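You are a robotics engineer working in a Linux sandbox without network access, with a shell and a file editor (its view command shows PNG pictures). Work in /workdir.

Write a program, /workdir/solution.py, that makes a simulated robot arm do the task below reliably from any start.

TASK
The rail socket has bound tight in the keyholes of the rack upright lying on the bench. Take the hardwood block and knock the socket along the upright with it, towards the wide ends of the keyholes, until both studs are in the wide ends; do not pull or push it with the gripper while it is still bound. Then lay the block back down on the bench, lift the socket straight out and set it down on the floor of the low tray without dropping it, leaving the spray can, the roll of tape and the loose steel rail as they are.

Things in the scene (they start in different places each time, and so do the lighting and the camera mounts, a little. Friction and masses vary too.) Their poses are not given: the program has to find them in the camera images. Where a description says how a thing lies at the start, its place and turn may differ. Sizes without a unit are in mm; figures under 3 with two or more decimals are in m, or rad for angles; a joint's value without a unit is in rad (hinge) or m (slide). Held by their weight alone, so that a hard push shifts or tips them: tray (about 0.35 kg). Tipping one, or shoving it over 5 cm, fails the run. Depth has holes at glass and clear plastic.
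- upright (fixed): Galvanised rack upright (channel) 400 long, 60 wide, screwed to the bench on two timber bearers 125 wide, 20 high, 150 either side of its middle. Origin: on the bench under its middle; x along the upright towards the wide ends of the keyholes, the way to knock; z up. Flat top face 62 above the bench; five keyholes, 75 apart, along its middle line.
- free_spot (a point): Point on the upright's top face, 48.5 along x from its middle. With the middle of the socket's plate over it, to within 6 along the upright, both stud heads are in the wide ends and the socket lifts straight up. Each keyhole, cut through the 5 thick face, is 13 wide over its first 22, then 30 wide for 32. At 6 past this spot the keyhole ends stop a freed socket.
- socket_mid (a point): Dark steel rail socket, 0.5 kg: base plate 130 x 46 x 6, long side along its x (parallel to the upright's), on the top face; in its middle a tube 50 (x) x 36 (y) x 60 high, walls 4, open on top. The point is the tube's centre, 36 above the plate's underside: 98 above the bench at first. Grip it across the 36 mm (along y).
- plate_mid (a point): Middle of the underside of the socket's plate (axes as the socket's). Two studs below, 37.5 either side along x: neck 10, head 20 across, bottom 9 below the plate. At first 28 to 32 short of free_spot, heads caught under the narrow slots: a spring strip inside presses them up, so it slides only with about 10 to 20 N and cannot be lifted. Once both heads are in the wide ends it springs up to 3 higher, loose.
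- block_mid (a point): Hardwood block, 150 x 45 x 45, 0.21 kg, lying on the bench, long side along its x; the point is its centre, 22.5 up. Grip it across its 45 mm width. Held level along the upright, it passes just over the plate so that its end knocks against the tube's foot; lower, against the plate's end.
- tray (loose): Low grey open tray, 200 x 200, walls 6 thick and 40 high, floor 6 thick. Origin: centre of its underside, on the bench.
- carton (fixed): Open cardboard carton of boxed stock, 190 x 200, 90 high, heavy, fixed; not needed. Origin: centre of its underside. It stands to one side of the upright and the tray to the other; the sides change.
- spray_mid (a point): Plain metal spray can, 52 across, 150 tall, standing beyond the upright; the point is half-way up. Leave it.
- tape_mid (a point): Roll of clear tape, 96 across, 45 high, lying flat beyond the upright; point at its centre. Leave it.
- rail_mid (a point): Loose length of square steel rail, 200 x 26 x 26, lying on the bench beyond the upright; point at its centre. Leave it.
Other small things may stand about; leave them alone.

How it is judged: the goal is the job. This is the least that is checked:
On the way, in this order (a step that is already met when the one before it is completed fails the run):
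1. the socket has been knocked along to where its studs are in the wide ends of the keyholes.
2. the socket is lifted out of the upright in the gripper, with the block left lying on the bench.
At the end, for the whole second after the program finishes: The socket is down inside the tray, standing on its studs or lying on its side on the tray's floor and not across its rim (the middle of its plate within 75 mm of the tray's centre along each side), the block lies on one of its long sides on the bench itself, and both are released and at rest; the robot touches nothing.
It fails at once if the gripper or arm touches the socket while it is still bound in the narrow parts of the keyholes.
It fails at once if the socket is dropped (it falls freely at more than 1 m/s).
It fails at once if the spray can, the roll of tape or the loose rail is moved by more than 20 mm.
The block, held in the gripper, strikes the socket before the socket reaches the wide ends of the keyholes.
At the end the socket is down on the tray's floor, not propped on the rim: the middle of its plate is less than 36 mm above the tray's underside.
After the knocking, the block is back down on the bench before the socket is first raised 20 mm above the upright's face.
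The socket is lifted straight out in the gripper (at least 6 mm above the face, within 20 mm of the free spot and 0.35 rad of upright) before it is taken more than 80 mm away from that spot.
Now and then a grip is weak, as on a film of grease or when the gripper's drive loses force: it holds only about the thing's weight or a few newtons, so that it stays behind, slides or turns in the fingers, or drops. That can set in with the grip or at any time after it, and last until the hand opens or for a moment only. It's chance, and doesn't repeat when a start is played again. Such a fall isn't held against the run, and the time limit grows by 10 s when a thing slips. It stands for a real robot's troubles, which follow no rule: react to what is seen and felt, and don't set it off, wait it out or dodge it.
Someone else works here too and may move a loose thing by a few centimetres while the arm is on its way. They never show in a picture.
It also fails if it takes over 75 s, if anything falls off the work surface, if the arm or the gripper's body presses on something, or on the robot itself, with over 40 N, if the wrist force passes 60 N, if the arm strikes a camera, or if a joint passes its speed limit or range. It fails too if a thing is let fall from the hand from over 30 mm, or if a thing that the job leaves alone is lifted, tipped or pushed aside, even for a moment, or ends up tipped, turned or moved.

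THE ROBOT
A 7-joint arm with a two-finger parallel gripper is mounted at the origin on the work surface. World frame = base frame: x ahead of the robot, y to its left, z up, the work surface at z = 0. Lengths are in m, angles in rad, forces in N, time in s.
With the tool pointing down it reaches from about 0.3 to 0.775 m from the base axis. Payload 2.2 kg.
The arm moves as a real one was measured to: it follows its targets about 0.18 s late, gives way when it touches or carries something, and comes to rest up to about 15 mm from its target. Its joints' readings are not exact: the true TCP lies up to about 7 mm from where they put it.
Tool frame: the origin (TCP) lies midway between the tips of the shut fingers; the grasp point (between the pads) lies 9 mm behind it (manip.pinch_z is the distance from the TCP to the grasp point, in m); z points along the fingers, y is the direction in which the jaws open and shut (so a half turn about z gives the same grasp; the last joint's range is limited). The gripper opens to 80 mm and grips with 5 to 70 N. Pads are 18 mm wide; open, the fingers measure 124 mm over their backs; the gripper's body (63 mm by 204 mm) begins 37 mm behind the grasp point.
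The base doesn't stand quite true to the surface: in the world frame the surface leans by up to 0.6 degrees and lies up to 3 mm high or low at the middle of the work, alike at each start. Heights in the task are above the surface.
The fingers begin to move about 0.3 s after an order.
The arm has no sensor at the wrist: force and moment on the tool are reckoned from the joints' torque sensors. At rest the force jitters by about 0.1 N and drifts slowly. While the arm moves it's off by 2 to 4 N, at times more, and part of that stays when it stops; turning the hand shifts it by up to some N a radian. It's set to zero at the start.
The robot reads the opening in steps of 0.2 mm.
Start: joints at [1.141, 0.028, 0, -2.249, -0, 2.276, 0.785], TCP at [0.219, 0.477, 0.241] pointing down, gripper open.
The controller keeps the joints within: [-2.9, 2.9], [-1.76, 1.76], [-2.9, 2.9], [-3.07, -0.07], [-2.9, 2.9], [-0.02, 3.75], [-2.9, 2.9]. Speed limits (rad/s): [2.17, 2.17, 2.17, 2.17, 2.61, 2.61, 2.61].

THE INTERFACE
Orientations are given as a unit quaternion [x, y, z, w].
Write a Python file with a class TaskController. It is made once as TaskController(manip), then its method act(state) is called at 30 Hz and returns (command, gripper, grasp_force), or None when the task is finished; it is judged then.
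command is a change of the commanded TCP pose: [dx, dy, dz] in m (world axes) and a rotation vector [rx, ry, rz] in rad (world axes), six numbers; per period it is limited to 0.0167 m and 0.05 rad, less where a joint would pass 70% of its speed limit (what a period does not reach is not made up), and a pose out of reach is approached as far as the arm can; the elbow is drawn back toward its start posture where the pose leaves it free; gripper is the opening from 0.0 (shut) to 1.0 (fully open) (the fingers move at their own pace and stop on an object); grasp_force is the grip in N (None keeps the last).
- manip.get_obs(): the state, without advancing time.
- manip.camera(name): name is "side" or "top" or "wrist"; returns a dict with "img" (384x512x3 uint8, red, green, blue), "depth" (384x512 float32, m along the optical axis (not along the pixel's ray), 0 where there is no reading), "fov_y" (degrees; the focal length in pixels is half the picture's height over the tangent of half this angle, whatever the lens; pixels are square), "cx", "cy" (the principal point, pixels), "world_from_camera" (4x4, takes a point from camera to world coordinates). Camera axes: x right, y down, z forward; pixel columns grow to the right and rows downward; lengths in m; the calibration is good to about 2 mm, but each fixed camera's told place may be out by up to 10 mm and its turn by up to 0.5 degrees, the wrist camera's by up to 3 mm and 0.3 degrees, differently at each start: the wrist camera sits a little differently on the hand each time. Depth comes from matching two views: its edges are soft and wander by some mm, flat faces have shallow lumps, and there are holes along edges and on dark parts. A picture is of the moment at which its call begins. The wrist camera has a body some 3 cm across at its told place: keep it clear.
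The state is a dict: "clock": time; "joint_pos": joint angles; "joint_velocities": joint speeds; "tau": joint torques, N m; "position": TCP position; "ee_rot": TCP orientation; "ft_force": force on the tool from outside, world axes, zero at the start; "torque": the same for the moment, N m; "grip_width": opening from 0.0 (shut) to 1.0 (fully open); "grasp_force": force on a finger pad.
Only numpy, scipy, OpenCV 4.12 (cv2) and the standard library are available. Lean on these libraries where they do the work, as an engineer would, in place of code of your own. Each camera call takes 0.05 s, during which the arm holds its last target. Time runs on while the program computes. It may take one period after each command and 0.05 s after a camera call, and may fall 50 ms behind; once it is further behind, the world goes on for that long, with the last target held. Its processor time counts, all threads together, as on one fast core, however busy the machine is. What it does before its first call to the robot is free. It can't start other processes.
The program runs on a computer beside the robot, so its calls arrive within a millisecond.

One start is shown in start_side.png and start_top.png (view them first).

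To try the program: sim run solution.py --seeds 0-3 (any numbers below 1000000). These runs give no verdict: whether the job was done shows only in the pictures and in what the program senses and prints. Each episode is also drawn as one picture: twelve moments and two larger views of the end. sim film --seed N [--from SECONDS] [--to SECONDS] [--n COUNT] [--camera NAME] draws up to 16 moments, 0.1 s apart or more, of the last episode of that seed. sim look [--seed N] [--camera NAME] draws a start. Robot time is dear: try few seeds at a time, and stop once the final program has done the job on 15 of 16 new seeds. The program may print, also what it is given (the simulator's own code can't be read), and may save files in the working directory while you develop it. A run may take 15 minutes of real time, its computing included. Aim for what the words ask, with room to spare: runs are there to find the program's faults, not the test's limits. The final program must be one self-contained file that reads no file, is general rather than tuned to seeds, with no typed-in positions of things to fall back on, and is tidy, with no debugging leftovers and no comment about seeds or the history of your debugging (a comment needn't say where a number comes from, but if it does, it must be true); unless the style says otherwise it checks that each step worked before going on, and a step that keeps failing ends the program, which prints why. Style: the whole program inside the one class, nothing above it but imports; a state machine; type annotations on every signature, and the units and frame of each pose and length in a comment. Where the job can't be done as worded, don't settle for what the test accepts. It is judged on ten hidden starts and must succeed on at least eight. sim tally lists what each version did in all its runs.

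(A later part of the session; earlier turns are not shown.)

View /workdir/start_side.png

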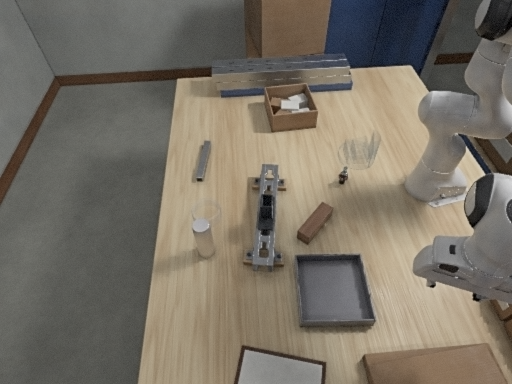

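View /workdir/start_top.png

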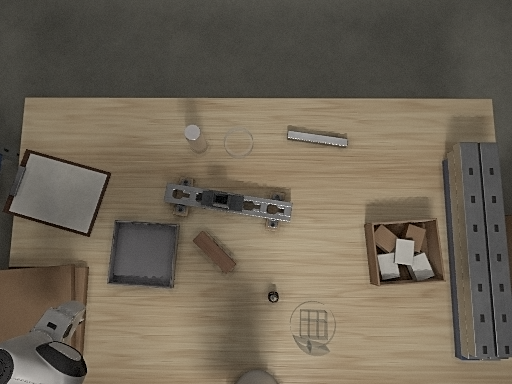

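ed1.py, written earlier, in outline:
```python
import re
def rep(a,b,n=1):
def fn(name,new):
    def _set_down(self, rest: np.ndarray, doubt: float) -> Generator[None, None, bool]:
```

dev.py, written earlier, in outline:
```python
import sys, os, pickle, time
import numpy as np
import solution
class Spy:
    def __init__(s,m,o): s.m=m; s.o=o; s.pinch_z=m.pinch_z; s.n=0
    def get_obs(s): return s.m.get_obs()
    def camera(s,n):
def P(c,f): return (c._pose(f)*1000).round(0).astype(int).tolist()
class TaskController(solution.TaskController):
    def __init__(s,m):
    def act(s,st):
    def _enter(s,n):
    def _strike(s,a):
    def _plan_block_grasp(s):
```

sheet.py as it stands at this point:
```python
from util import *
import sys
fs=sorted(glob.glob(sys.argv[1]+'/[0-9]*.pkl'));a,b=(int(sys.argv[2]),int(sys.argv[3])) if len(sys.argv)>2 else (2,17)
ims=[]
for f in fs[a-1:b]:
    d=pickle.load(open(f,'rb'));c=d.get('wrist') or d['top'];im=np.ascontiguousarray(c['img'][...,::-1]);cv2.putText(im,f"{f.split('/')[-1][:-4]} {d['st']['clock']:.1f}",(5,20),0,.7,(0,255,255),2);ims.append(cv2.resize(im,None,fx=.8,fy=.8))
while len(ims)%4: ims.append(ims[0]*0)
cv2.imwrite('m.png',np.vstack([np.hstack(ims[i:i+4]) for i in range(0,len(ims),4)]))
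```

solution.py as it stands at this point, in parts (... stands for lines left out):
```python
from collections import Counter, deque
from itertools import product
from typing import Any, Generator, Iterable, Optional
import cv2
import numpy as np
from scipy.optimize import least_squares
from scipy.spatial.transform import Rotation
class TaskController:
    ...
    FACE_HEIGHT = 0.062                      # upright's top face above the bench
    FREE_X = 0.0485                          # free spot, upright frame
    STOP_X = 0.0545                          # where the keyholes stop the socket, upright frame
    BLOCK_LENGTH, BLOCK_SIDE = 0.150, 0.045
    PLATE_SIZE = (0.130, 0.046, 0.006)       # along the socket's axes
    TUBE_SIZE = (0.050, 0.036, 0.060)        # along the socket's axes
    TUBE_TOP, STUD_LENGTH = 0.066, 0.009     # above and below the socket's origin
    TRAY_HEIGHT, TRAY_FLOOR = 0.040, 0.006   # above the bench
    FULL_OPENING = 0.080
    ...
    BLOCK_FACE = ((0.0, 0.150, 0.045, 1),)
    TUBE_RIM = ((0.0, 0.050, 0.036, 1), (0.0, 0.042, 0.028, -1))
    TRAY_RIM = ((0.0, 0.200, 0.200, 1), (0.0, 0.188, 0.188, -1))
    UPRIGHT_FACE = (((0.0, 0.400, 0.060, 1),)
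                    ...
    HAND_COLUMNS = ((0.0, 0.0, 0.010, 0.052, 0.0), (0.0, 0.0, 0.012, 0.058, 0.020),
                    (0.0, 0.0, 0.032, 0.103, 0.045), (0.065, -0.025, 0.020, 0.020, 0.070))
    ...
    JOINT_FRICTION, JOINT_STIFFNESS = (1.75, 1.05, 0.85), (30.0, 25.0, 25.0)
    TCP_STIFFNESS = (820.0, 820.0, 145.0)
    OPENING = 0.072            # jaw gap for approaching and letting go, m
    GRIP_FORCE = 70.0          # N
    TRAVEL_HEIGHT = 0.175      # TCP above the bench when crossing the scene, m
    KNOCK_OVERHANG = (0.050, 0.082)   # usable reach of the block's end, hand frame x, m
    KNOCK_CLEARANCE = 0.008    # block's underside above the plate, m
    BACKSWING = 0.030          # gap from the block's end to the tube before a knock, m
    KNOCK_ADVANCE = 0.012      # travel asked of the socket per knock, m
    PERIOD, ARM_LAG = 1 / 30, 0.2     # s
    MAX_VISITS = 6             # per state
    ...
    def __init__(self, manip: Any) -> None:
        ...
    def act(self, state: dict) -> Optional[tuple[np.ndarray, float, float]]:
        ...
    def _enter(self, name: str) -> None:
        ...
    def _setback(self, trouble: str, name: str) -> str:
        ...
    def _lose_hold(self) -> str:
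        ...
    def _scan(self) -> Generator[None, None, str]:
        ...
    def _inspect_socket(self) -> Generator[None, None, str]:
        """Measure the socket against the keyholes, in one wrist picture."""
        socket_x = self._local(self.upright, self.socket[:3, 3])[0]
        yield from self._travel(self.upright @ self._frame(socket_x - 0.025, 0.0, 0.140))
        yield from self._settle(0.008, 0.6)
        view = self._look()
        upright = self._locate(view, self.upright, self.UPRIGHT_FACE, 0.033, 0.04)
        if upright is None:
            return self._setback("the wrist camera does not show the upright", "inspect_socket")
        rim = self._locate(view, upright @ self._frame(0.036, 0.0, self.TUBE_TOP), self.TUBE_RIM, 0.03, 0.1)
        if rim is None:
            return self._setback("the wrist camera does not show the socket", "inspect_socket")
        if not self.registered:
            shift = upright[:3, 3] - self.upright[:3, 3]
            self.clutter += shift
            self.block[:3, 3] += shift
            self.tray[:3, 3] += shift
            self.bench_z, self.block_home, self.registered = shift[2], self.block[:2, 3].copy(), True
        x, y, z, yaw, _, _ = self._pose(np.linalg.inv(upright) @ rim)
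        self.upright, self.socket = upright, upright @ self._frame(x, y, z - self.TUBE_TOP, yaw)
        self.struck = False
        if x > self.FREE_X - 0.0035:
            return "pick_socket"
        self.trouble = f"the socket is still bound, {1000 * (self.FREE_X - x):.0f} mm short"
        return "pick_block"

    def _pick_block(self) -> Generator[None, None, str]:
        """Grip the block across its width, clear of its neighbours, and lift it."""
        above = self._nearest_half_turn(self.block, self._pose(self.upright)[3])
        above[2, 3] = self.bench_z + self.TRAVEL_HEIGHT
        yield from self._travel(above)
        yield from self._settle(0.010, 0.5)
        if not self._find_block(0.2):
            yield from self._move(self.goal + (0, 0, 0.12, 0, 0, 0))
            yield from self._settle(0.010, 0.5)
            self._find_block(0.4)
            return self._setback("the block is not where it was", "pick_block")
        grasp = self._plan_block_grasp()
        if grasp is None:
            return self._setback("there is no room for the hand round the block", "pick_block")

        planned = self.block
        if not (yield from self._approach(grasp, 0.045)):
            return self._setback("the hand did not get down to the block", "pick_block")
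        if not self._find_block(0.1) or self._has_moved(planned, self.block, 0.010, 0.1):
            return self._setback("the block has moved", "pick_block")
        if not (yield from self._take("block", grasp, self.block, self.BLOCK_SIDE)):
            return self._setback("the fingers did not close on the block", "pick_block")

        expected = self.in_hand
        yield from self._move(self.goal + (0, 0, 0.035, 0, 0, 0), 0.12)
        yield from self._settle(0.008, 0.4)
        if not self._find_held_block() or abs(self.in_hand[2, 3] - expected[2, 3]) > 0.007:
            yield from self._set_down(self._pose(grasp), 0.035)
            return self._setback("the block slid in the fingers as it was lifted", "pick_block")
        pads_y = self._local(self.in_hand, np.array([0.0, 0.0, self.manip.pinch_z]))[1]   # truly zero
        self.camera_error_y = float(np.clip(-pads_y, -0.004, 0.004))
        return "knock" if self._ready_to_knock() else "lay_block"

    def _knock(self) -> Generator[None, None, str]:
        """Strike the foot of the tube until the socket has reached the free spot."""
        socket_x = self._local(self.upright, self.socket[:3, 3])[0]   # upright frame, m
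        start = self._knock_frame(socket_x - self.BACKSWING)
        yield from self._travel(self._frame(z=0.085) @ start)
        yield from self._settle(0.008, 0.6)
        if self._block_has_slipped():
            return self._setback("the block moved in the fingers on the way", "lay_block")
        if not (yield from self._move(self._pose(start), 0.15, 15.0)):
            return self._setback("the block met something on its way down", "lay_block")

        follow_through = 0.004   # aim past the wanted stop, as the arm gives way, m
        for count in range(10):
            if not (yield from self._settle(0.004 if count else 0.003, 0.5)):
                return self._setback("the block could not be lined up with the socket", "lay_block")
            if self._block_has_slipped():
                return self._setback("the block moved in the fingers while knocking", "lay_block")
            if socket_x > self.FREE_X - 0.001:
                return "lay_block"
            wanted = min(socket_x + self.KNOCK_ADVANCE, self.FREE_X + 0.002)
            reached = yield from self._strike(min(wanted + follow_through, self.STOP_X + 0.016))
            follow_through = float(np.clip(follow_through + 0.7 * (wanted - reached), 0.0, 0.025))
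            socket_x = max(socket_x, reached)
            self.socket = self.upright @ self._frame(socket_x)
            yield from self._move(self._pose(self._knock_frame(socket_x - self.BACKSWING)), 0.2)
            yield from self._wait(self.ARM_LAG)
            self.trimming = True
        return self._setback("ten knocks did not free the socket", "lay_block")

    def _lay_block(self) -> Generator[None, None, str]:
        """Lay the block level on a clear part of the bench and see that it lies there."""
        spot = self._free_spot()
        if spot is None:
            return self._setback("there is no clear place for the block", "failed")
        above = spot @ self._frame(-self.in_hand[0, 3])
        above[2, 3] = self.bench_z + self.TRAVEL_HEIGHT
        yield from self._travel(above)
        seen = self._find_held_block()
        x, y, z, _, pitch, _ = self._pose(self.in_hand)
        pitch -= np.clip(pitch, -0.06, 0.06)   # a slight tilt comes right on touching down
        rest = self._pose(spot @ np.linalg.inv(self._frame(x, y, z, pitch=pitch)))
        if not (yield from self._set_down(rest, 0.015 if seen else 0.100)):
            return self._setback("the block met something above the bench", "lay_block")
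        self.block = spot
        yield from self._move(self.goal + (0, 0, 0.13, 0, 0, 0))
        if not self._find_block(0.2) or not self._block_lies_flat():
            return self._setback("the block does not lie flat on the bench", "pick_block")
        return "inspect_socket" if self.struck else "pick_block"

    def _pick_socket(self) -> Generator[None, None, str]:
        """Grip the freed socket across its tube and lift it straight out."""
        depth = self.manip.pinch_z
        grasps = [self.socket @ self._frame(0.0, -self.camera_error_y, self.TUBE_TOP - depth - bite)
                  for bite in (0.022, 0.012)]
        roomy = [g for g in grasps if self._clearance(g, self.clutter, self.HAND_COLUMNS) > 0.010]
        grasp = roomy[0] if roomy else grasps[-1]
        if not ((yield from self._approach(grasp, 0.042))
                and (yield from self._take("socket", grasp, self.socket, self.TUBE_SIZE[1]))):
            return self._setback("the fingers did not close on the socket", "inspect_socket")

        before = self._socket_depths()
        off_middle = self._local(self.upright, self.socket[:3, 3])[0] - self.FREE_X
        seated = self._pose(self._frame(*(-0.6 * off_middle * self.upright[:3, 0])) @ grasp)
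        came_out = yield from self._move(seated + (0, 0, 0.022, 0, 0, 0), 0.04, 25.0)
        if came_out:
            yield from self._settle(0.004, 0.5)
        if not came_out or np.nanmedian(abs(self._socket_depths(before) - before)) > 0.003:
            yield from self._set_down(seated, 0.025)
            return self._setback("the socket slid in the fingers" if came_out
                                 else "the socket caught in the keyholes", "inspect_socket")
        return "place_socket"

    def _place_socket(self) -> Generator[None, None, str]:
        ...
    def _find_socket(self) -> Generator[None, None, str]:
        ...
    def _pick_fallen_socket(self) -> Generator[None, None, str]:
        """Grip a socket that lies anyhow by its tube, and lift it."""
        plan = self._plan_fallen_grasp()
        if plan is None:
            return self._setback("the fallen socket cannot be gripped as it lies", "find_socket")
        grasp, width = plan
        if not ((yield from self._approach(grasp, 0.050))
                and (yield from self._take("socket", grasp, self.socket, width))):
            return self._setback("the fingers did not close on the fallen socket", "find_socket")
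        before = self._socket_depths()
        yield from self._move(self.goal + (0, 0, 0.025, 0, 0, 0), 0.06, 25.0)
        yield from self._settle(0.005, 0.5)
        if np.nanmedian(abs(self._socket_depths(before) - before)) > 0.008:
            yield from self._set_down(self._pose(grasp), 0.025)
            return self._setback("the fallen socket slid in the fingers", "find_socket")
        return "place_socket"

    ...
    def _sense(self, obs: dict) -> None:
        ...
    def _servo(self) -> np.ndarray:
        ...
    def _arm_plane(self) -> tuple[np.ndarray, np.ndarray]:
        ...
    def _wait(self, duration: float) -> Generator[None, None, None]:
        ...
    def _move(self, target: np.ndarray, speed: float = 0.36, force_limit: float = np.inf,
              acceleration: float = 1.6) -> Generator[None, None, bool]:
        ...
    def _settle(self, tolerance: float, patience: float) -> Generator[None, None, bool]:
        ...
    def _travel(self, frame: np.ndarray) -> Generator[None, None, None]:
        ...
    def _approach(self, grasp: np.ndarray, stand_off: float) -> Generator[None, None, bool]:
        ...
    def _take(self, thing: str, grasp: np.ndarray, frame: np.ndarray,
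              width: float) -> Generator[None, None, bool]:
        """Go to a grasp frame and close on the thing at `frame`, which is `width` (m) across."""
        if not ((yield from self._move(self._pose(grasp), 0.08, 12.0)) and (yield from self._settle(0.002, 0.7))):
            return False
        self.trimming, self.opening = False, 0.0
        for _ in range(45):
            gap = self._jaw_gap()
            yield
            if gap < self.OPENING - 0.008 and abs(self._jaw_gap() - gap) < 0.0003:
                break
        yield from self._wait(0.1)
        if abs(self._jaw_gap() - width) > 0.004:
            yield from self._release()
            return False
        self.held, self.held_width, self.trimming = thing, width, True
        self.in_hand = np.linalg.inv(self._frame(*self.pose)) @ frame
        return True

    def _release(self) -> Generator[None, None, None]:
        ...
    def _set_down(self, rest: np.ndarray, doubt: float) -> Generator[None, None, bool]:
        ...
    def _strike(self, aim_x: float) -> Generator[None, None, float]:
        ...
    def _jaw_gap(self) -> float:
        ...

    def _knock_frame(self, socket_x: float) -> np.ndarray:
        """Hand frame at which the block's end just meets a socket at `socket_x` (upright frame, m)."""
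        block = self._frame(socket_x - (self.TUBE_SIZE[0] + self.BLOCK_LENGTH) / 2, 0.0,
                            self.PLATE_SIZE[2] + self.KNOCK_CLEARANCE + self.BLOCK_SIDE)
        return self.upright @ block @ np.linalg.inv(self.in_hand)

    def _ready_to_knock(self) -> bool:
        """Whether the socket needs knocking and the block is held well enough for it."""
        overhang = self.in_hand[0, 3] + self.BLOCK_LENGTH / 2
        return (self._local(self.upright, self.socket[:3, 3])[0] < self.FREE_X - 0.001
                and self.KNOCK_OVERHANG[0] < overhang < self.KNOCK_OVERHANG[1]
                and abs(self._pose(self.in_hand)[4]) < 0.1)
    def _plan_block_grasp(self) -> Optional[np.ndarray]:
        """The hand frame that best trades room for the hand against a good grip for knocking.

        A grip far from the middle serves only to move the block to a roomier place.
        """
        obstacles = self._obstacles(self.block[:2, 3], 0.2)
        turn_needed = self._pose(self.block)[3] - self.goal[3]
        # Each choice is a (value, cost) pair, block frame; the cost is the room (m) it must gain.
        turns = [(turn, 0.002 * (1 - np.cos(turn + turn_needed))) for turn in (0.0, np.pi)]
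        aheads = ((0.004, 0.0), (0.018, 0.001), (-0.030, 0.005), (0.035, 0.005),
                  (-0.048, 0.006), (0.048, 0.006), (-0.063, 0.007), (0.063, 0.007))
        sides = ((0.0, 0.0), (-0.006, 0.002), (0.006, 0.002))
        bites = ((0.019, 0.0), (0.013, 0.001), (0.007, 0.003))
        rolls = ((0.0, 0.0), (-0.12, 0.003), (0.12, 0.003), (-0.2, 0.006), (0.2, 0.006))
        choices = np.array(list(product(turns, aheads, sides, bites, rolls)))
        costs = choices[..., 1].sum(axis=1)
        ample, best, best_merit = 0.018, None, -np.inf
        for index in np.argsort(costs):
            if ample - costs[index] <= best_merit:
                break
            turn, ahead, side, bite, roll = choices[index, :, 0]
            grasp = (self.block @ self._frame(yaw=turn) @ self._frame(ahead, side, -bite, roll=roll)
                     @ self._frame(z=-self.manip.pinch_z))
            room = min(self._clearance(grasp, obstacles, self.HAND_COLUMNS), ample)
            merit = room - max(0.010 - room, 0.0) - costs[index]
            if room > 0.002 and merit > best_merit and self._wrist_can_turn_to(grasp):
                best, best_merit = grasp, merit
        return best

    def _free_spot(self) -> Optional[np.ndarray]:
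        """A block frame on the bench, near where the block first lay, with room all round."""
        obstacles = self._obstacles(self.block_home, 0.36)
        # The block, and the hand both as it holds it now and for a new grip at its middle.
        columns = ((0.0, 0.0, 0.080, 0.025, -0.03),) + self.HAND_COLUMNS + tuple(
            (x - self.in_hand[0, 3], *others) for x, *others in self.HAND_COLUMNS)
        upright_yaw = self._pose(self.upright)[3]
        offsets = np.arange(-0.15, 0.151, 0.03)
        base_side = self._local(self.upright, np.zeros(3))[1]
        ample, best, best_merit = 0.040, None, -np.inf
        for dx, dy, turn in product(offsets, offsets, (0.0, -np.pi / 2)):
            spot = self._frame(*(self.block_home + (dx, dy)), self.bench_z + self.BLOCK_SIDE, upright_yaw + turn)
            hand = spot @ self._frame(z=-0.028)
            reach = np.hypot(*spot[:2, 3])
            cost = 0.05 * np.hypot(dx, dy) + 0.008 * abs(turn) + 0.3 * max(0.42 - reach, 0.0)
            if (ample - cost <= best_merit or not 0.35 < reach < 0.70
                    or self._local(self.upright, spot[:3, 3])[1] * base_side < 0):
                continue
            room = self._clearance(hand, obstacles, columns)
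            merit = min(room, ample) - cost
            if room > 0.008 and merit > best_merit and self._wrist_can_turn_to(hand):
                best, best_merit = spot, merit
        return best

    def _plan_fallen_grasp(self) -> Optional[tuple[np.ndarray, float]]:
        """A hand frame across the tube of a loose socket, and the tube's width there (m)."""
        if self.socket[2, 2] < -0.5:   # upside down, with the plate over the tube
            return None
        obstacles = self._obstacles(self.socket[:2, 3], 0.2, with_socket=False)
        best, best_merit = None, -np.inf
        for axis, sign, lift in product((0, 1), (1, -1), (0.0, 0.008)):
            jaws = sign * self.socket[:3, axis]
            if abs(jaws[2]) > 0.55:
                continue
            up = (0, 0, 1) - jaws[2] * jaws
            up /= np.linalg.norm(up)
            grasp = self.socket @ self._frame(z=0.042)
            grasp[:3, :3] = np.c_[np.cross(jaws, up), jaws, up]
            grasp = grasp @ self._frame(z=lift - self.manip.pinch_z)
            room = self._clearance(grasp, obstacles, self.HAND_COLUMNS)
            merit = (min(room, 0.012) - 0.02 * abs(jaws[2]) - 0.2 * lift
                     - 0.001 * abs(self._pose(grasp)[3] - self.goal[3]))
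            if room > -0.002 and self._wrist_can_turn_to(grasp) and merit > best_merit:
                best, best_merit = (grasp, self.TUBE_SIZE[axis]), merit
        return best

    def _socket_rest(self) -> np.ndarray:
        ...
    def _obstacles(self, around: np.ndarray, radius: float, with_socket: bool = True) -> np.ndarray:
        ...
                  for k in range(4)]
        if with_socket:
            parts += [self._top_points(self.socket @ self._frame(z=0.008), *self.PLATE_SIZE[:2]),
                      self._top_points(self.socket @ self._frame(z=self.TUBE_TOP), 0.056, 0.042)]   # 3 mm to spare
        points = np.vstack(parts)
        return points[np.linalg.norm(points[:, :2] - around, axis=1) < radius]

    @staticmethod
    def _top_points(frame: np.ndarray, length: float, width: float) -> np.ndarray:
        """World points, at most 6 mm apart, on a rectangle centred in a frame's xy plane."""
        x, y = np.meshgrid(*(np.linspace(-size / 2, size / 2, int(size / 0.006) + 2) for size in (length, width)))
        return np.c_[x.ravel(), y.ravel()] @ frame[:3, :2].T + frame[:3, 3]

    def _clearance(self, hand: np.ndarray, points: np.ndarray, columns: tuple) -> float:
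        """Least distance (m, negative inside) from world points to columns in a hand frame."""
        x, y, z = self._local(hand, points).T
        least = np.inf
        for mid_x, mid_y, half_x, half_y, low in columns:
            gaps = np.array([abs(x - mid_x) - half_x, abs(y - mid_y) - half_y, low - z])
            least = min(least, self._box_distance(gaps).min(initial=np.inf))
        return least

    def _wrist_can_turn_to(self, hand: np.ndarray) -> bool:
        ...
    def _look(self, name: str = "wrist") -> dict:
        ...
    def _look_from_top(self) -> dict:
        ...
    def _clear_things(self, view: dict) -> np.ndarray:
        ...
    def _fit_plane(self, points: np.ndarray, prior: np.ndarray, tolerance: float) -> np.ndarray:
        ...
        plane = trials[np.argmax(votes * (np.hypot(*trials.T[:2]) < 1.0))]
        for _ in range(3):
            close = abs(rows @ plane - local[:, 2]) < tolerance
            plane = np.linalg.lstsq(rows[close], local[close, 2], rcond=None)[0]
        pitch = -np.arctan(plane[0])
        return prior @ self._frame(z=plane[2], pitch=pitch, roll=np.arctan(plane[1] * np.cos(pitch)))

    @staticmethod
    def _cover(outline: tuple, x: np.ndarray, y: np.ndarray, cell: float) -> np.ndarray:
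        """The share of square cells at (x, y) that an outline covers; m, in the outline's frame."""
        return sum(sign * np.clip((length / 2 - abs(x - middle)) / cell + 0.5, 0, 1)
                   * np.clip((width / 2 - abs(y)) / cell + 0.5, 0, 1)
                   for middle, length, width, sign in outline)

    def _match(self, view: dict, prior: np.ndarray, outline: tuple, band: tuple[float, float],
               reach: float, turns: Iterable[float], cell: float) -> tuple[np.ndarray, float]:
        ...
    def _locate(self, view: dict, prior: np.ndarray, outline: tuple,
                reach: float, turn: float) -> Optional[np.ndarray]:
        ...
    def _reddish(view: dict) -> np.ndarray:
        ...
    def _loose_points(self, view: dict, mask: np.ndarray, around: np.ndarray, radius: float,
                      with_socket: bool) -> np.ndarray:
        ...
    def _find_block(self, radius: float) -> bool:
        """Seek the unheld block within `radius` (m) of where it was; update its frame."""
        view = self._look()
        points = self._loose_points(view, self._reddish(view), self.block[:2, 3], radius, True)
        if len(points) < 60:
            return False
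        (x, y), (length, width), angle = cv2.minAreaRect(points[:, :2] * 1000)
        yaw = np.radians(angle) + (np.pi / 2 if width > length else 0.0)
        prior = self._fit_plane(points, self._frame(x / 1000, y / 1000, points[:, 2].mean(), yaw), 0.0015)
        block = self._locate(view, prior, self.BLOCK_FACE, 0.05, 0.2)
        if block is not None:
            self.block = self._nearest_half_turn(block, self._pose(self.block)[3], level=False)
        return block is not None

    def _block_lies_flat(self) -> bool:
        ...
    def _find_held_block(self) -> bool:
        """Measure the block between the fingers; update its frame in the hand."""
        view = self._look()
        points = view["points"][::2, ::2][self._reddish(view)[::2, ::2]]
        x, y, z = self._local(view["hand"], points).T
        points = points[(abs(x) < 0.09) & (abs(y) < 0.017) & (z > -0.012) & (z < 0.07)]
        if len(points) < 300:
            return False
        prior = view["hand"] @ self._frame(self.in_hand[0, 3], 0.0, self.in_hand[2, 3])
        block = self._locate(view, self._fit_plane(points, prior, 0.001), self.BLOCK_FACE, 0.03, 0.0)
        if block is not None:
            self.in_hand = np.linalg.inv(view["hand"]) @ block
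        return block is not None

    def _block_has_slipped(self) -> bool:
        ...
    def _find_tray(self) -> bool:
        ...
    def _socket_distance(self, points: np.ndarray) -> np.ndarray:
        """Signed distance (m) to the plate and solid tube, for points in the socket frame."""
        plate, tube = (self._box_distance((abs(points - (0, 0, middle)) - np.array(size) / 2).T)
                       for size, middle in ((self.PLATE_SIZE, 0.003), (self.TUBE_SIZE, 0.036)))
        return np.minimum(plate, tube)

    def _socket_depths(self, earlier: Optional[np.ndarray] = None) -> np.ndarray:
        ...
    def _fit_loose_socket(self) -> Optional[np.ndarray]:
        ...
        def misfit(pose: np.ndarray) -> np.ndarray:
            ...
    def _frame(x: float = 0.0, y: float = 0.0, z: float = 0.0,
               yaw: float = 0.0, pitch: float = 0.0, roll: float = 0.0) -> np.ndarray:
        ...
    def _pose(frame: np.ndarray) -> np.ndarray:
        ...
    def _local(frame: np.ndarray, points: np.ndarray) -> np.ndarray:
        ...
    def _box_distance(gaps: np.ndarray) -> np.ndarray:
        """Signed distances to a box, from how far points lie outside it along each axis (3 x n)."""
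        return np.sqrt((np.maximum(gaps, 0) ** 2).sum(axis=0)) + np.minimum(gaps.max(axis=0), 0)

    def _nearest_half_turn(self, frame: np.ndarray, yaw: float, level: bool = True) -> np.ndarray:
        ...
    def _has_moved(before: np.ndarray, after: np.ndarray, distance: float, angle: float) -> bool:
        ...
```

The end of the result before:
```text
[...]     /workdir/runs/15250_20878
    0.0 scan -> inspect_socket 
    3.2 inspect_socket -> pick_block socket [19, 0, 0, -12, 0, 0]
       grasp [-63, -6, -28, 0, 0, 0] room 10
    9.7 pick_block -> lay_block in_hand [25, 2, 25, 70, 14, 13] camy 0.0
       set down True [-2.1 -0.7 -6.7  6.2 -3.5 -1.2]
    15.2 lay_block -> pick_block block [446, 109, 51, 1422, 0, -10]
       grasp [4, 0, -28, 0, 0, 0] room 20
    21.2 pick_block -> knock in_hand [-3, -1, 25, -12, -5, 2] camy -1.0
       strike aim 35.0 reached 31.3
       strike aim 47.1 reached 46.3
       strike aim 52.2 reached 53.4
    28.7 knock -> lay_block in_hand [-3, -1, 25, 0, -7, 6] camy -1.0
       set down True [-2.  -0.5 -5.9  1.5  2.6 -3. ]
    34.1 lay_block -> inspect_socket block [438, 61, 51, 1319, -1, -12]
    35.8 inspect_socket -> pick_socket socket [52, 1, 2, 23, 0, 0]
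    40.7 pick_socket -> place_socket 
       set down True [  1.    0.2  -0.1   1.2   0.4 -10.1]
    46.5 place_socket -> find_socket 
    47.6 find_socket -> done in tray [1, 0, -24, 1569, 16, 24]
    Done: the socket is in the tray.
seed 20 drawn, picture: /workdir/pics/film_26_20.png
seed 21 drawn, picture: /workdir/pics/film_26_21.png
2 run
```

```bash
cd /workdir; cat > ed5.py <<'E'
import ed1
from ed1 import rep,fn
rep("((0.004, 0.0), (0.018, 0.001), (-0.030","((0.008, 0.0), (0.020, 0.001), (-0.030")
rep('''        if block is not None:
            self.in_hand = np.linalg.inv(view["hand"]) @ block
        return block is not None
''','''        if block is None:
            return False
        along = self.in_hand[0, 3]
        self.in_hand = np.linalg.inv(view["hand"]) @ block
        if along + self.BLOCK_LENGTH / 2 > self.KNOCK_OVERHANG[1]:   # its end is out of the picture
            self.in_hand = self.in_hand @ self._frame(along - self.in_hand[0, 3])
        return True
''')
rep('''        start = self._knock_frame(socket_x - self.BACKSWING)
        yield from self._travel(self._frame(z=0.085) @ start)
''','''        yield from self._travel(self._frame(z=0.085) @ self._knock_frame(socket_x - self.BACKSWING))
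''')
rep("self._move(self._pose(start), 0.15, 15.0)","self._move(self._pose(self._knock_frame(socket_x - self.BACKSWING)), 0.15, 15.0)")
rep('''            if socket_x > self.FREE_X - 0.001:
                return "lay_block"
            wanted = min(socket_x + self.KNOCK_ADVANCE, self.FREE_X + 0.002)
''','''            if socket_x > self.FREE_X + 0.001:
                return "lay_block"
            wanted = min(socket_x + self.KNOCK_ADVANCE, self.FREE_X + 0.003)
''')
rep('''        socket_x = self._local(self.upright, self.socket[:3, 3])[0]''','''        socket_x = self._socket_x()''',2)
rep('''self._local(self.upright, self.socket[:3, 3])[0] - self.FREE_X''','''self._socket_x() - self.FREE_X''')
fn('_ready_to_knock','''
    def _socket_x(self) -> float:
        """Where the socket is believed to be along the upright, upright frame, m."""
        return self._local(self.upright, self.socket[:3, 3])[0]

    def _fit_to_knock(self) -> bool:
        """Whether the block is held near its middle and level, as knocking needs."""
        overhang = self.in_hand[0, 3] + self.BLOCK_LENGTH / 2
        return self.KNOCK_OVERHANG[0] < overhang < self.KNOCK_OVERHANG[1] and abs(self._pose(self.in_hand)[4]) < 0.1
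''')
rep('''"knock" if self._ready_to_knock() else''','''"knock" if self._socket_x() < self.FREE_X and self._fit_to_knock() else''')
rep('''        grasp = self._plan_block_grasp()
''','''        if self.struck and self._block_lies_flat():   # dropped after a knock, and may be left there
            if self._socket_x() > self.FREE_X:
                return "inspect_socket"
        grasp = self._plan_block_grasp()
''')
rep('''        if self.struck and self._block_lies_flat():   # dropped after a knock, and may be left there
            if self._socket_x() > self.FREE_X:
                return "inspect_socket"
''','''        if self._socket_x() > self.FREE_X and self._block_lies_flat():   # it fell after its last knock
            return "inspect_socket"
''')
rep('''        if x > self.FREE_X - 0.0035:
''','''        if x > self.FREE_X - 0.0035 or self.visits["pick_socket"]:   # once free, it stays free
''')
rep("if abs(self._jaw_gap() - width) > 0.004:","if not -0.004 < self._jaw_gap() - width < 0.007:")
rep('''        obstacles = self._obstacles(self.block_home, 0.36)
''','''        # The whole tray is kept clear, with a margin in case it has been moved.
        obstacles = np.vstack([self._obstacles(self.block_home, 0.36), self._top_points(self.tray, 0.25, 0.25)[::3]])
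''')
rep('''            return self._setback("the block met something above the bench", "lay_block")
''','''            self.clutter = np.vstack([self.clutter, self._top_points(spot, self.BLOCK_LENGTH, self.BLOCK_SIDE)])
            return self._setback("the block met something above the bench", "lay_block")
''')
rep('''        obstacles = self._obstacles(self.block[:2, 3], 0.2)
''','''        obstacles = np.vstack([self._obstacles(self.block[:2, 3], 0.2), self._bench_points(self.block)])
''')
rep('''        obstacles = self._obstacles(self.socket[:2, 3], 0.2, with_socket=False)
''','''        obstacles = np.vstack([self._obstacles(self.socket[:2, 3], 0.2, False), self._bench_points(self.socket)])
''')
rep('''    @staticmethod
    def _top_points(''','''    def _bench_points(self, over: np.ndarray) -> np.ndarray:
        """World points on the bench under a frame, which a tilted hand might reach."""
        return self._top_points(self._frame(*over[:2, 3], self.bench_z - 0.003), 0.26, 0.26)[::7]

    @staticmethod
    def _top_points(''')
fn('_socket_depths','''
    def _note_held_socket(self) -> np.ndarray:
        """The wrist camera's depths (m) on the held socket, NaN elsewhere."""
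        view = self._look()
        points = self._local(view["hand"] @ self.in_hand, view["points"][::3, ::3])
        return np.where(abs(self._socket_distance(points)) < 0.003, view["depth"][::3, ::3], np.nan)

    def _socket_has_slipped(self, noted: np.ndarray, distance: float) -> bool:
        """Whether most of the held socket has shifted by `distance` (m) from its noted depths."""
        change = abs(self._look()["depth"][::3, ::3] - noted)
        return (change > distance).sum() > (change <= distance).sum()
''')
rep("before = self._socket_depths()","noted = self._note_held_socket()",2)
rep("np.nanmedian(abs(self._socket_depths(before) - before)) > 0.003","self._socket_has_slipped(noted, 0.003)")
rep("np.nanmedian(abs(self._socket_depths(before) - before)) > 0.008","self._socket_has_slipped(noted, 0.008)")
rep('''self._box_distance((abs(points - (0, 0, middle)) - np.array(size) / 2).T)''','''self._box_distance(abs(points - (0, 0, middle)) - np.array(size) / 2)''')
rep('''along each axis (3 x n)."""
        return np.sqrt((np.maximum(gaps, 0) ** 2).sum(axis=0)) + np.minimum(gaps.max(axis=0), 0)''','''along each axis."""
        return np.linalg.norm(np.maximum(gaps, 0), axis=-1) + np.minimum(gaps.max(axis=-1), 0)''')
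rep("abs(y - mid_y) - half_y, low - z])","abs(y - mid_y) - half_y, low - z]).T")
open('solution.py','w').write(ed1.s)
E
python3 ed5.py; OMP_NUM_THREADS=1 python3 off1.py | head -8
cat > mkfault.py <<'E'
import sys
# name state delay mode [second condition]
name,state,delay,mode=sys.argv[1:5]
open(f'f_{name}.py','w').write(f'''
import sys; sys.path.insert(0,'/workdir')
import dev
class TaskController(dev.TaskController):
    t0=None; over=False
    def act(s,st):
        r=super().act(st)
        if r is None or s.over: return r
        if s.t0 is None and s.state=="{state}" and s.held: s.t0=st['clock']+{delay}
        if s.t0 is None or st['clock']<s.t0: return r
        if "{mode}"=="drop":
            if st['clock']<s.t0+.3: return r[0],(s.held_width+.005)/.08,r[2]
            s.over=True; print('   fault injected',round(s.t0,1))
        else:
            if r[1]>0: s.over=True; print('   weak until',round(st['clock'],1))
            else: return r[0],r[1],5.0
        return r
''')
E
python3 mkfault.py a knock 1.5 drop; python3 mkfault.py b place_socket 1.0 drop; sim run f_a.py --seeds 7; sim run f_b.py --seeds 8
```

```text
data/seed0.pkl inspect_socket [0.75, 0.83, 0.88] U [ 0.6  -0.    1.28] sx 0.0206 B [-0.039  0.161  0.34 ] T [ 0.528 -0.418  1.4  ] [0.08 0.   0.02]
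     grasp [-0.008  0.    -0.028  3.142  0.     0.   ] room 0.0206  spot [0.434 0.069 1.28 ] 0.044 6595
data/seed1.pkl inspect_socket [0.74, 0.9, 0.88] U [0.696 0.074 1.84 ] sx 0.0186 B [-0.016  0.221  1.12 ] T [ 0.542  0.408 -0.02 ] [0.08 0.   0.01]
     grasp [-0.008  0.    -0.028  3.142  0.     0.   ] room 0.0869  spot [0.488 0.    1.84 ] 0.054 6836
data/seed10.pkl inspect_socket [0.73, 0.88, 0.86] U [ 0.563 -0.031  1.35 ] sx 0.0175 B [0.081 0.13  0.11 ] T [0.503 0.361 0.2  ] [0.08 0.01 0.03]
     grasp [ 0.008 -0.001 -0.016  0.     0.    -0.12 ] room 0.0179  spot [0.394 0.077 1.35 ] 0.056 6744
data/seed11.pkl inspect_socket [0.7, 0.85, 0.84] U [ 0.475 -0.073  1.29 ] sx 0.0183 B [ 0.137  0.117 -0.08 ] T [0.488 0.416 0.15 ] [0.08 0.03 0.04]
     grasp [ 0.008  0.006 -0.016  0.     0.     0.   ] room 0.0122  spot [0.28  0.211 1.29 ] 0.07 6826
seed 7: ran (48.47 s, 0.05 s of it while the program computed)
  peaks (forces smoothed over 0.04 s; joint_speed as a share of its limit): {'wrist_N': 8.31, 'joint_speed': 0.4}
  printed:
    /workdir/runs/15387_23972
    0.0 scan -> inspect_socket 
    2.8 inspect_socket -> pick_block socket [18, 0, 0, 0, 0, 0]
       grasp [8, 0, -22, 0, 0, 0] room 19
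    8.7 s: the block slipped out of the fingers; next: pick_block
    8.7 pick_block -> pick_block in_hand [-4, 3, 20, -6, -2, 3] camy 0.0
       grasp [20, 0, -28, 0, 0, 0] room 21
    15.1 pick_block -> knock in_hand [-15, 0, 26, -12, -7, 0] camy -0.2
       fault injected 16.6
    17.1 s: the block moved in the fingers on the way; next: lay_block
    17.1 knock -> lay_block in_hand [-15, 0, 26, -12, -7, 0] camy -0.2
    17.4 s: the block slipped out of the fingers; next: pick_block
    17.4 lay_block -> pick_block block [534, -139, 49, 1416, 0, 0]
       grasp [8, 0, -22, 0, 0, 0] room 21
    22.1 pick_block -> knock in_hand [-6, 0, 19, -12, 0, 4] camy -0.0
       strike aim 34.0 reached 30.1
       strike aim 46.1 reached 42.5
       strike aim 55.2 reached 55.1
    28.2 knock -> lay_block in_hand [-6, 1, 19, -23, 0, 4] camy -0.0
       set down True [-1.8 -0.9 -5.   2.7  2.7 -4.6]
    33.6 lay_block -> inspect_socket block [398, 150, 51, 1396, 0, -5]
    35.2 inspect_socket -> pick_socket socket [54, 1, 3, 23, 0, 0]
    40.1 pick_socket -> place_socket 
       set down True [  0.7   1.2  -0.  -12.   -1.8  -3.8]
    46.0 place_socket -> find_socket 
    47.1 find_socket -> done in tray [4, 3, -24, 1496, 4, 8]
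    Done: the socket is in the tray.
seed 7 drawn, picture: /workdir/pics/film_27_7.png
1 run
seed 8: ran (36.18 s, 0.39 s of it while the program computed)
  peaks (forces smoothed over 0.04 s; joint_speed as a share of its limit): {'wrist_N': 10.48, 'joint_speed': 0.63}; upsets: ['block was moved 16 mm at 3.2 s']
  printed:
    /workdir/runs/15427_25667
    0.0 scan -> inspect_socket 
    2.2 inspect_socket -> pick_block socket [20, 0, 0, 0, 0, 0]
       grasp [20, 0, -28, 0, 0, 0] room 16
    8.7 pick_block -> knock in_hand [-13, 1, 26, 0, -6, 4] camy 1.1
       strike aim 36.0 reached 34.0
       strike aim 48.6 reached 45.5
       strike aim 54.5 reached 53.2
    15.8 knock -> lay_block in_hand [-13, 1, 26, 0, -3, 3] camy 1.1
       set down True [-1.9  0.3 -8.6 -2.9 -1.2 -3. ]
    21.1 lay_block -> inspect_socket block [368, -93, 50, 1754, 7, -6]
    23.0 inspect_socket -> pick_socket socket [51, 1, 3, 35, 0, 0]
    27.9 pick_socket -> place_socket 
       fault injected 28.9
    29.8 s: the socket slipped out of the fingers; next: find_socket
    29.8 place_socket -> find_socket 
    30.7 s: the socket is not on the tray's floor; next: pick_fallen_socket
    30.7 find_socket -> pick_fallen_socket in tray [86, 2, 42, -14, 571, 3123]
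    30.7 s: the fallen socket cannot be gripped as it lies; next: find_socket
    30.7 pick_fallen_socket -> find_socket 
    31.9 s: the socket is not in sight; next: find_socket
    31.9 find_socket -> find_socket in tray [86, 3, 42, -14, 571, 3123]
    32.6 s: the socket is not in sight; next: find_socket
    32.6 find_socket -> find_socket in tray [86, 5, 42, -4, 571, 3123]
    33.3 s: the socket is not in sight; next: find_socket
    33.3 find_socket -> find_socket in tray [87, 6, 42, -4, 571, 3123]
    34.0 s: the socket is not in sight; next: find_socket
    34.0 find_socket -> find_socket in tray [87, 6, 43, -4, 571, 3123]
    34.8 s: the socket is not in sight; next: find_socket
    34.8 find_socket -> find_socket in tray [88, 7, 42, -4, 571, 3123]
    Giving up: find_socket was tried 6 times; last trouble: the socket is not in sight.
seed 8 drawn, picture: /workdir/pics/film_28_8.png
1 run
```

View /workdir/pics/film_28_8.png

```bash
cd /workdir; python3 plot.py runs/15387_23972 5 20; python3 sheet.py runs/15427_25667 16 23; cp m.png m2.png; python3 sheet.py runs/15387_23972 3 14; python3 -c "
import cv2,numpy as np;cv2.imwrite('m.png',np.vstack([cv2.imread('m.png'),cv2.imread('m2.png')]))"
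```

View /workdir/m.png

View /workdir/plot.png

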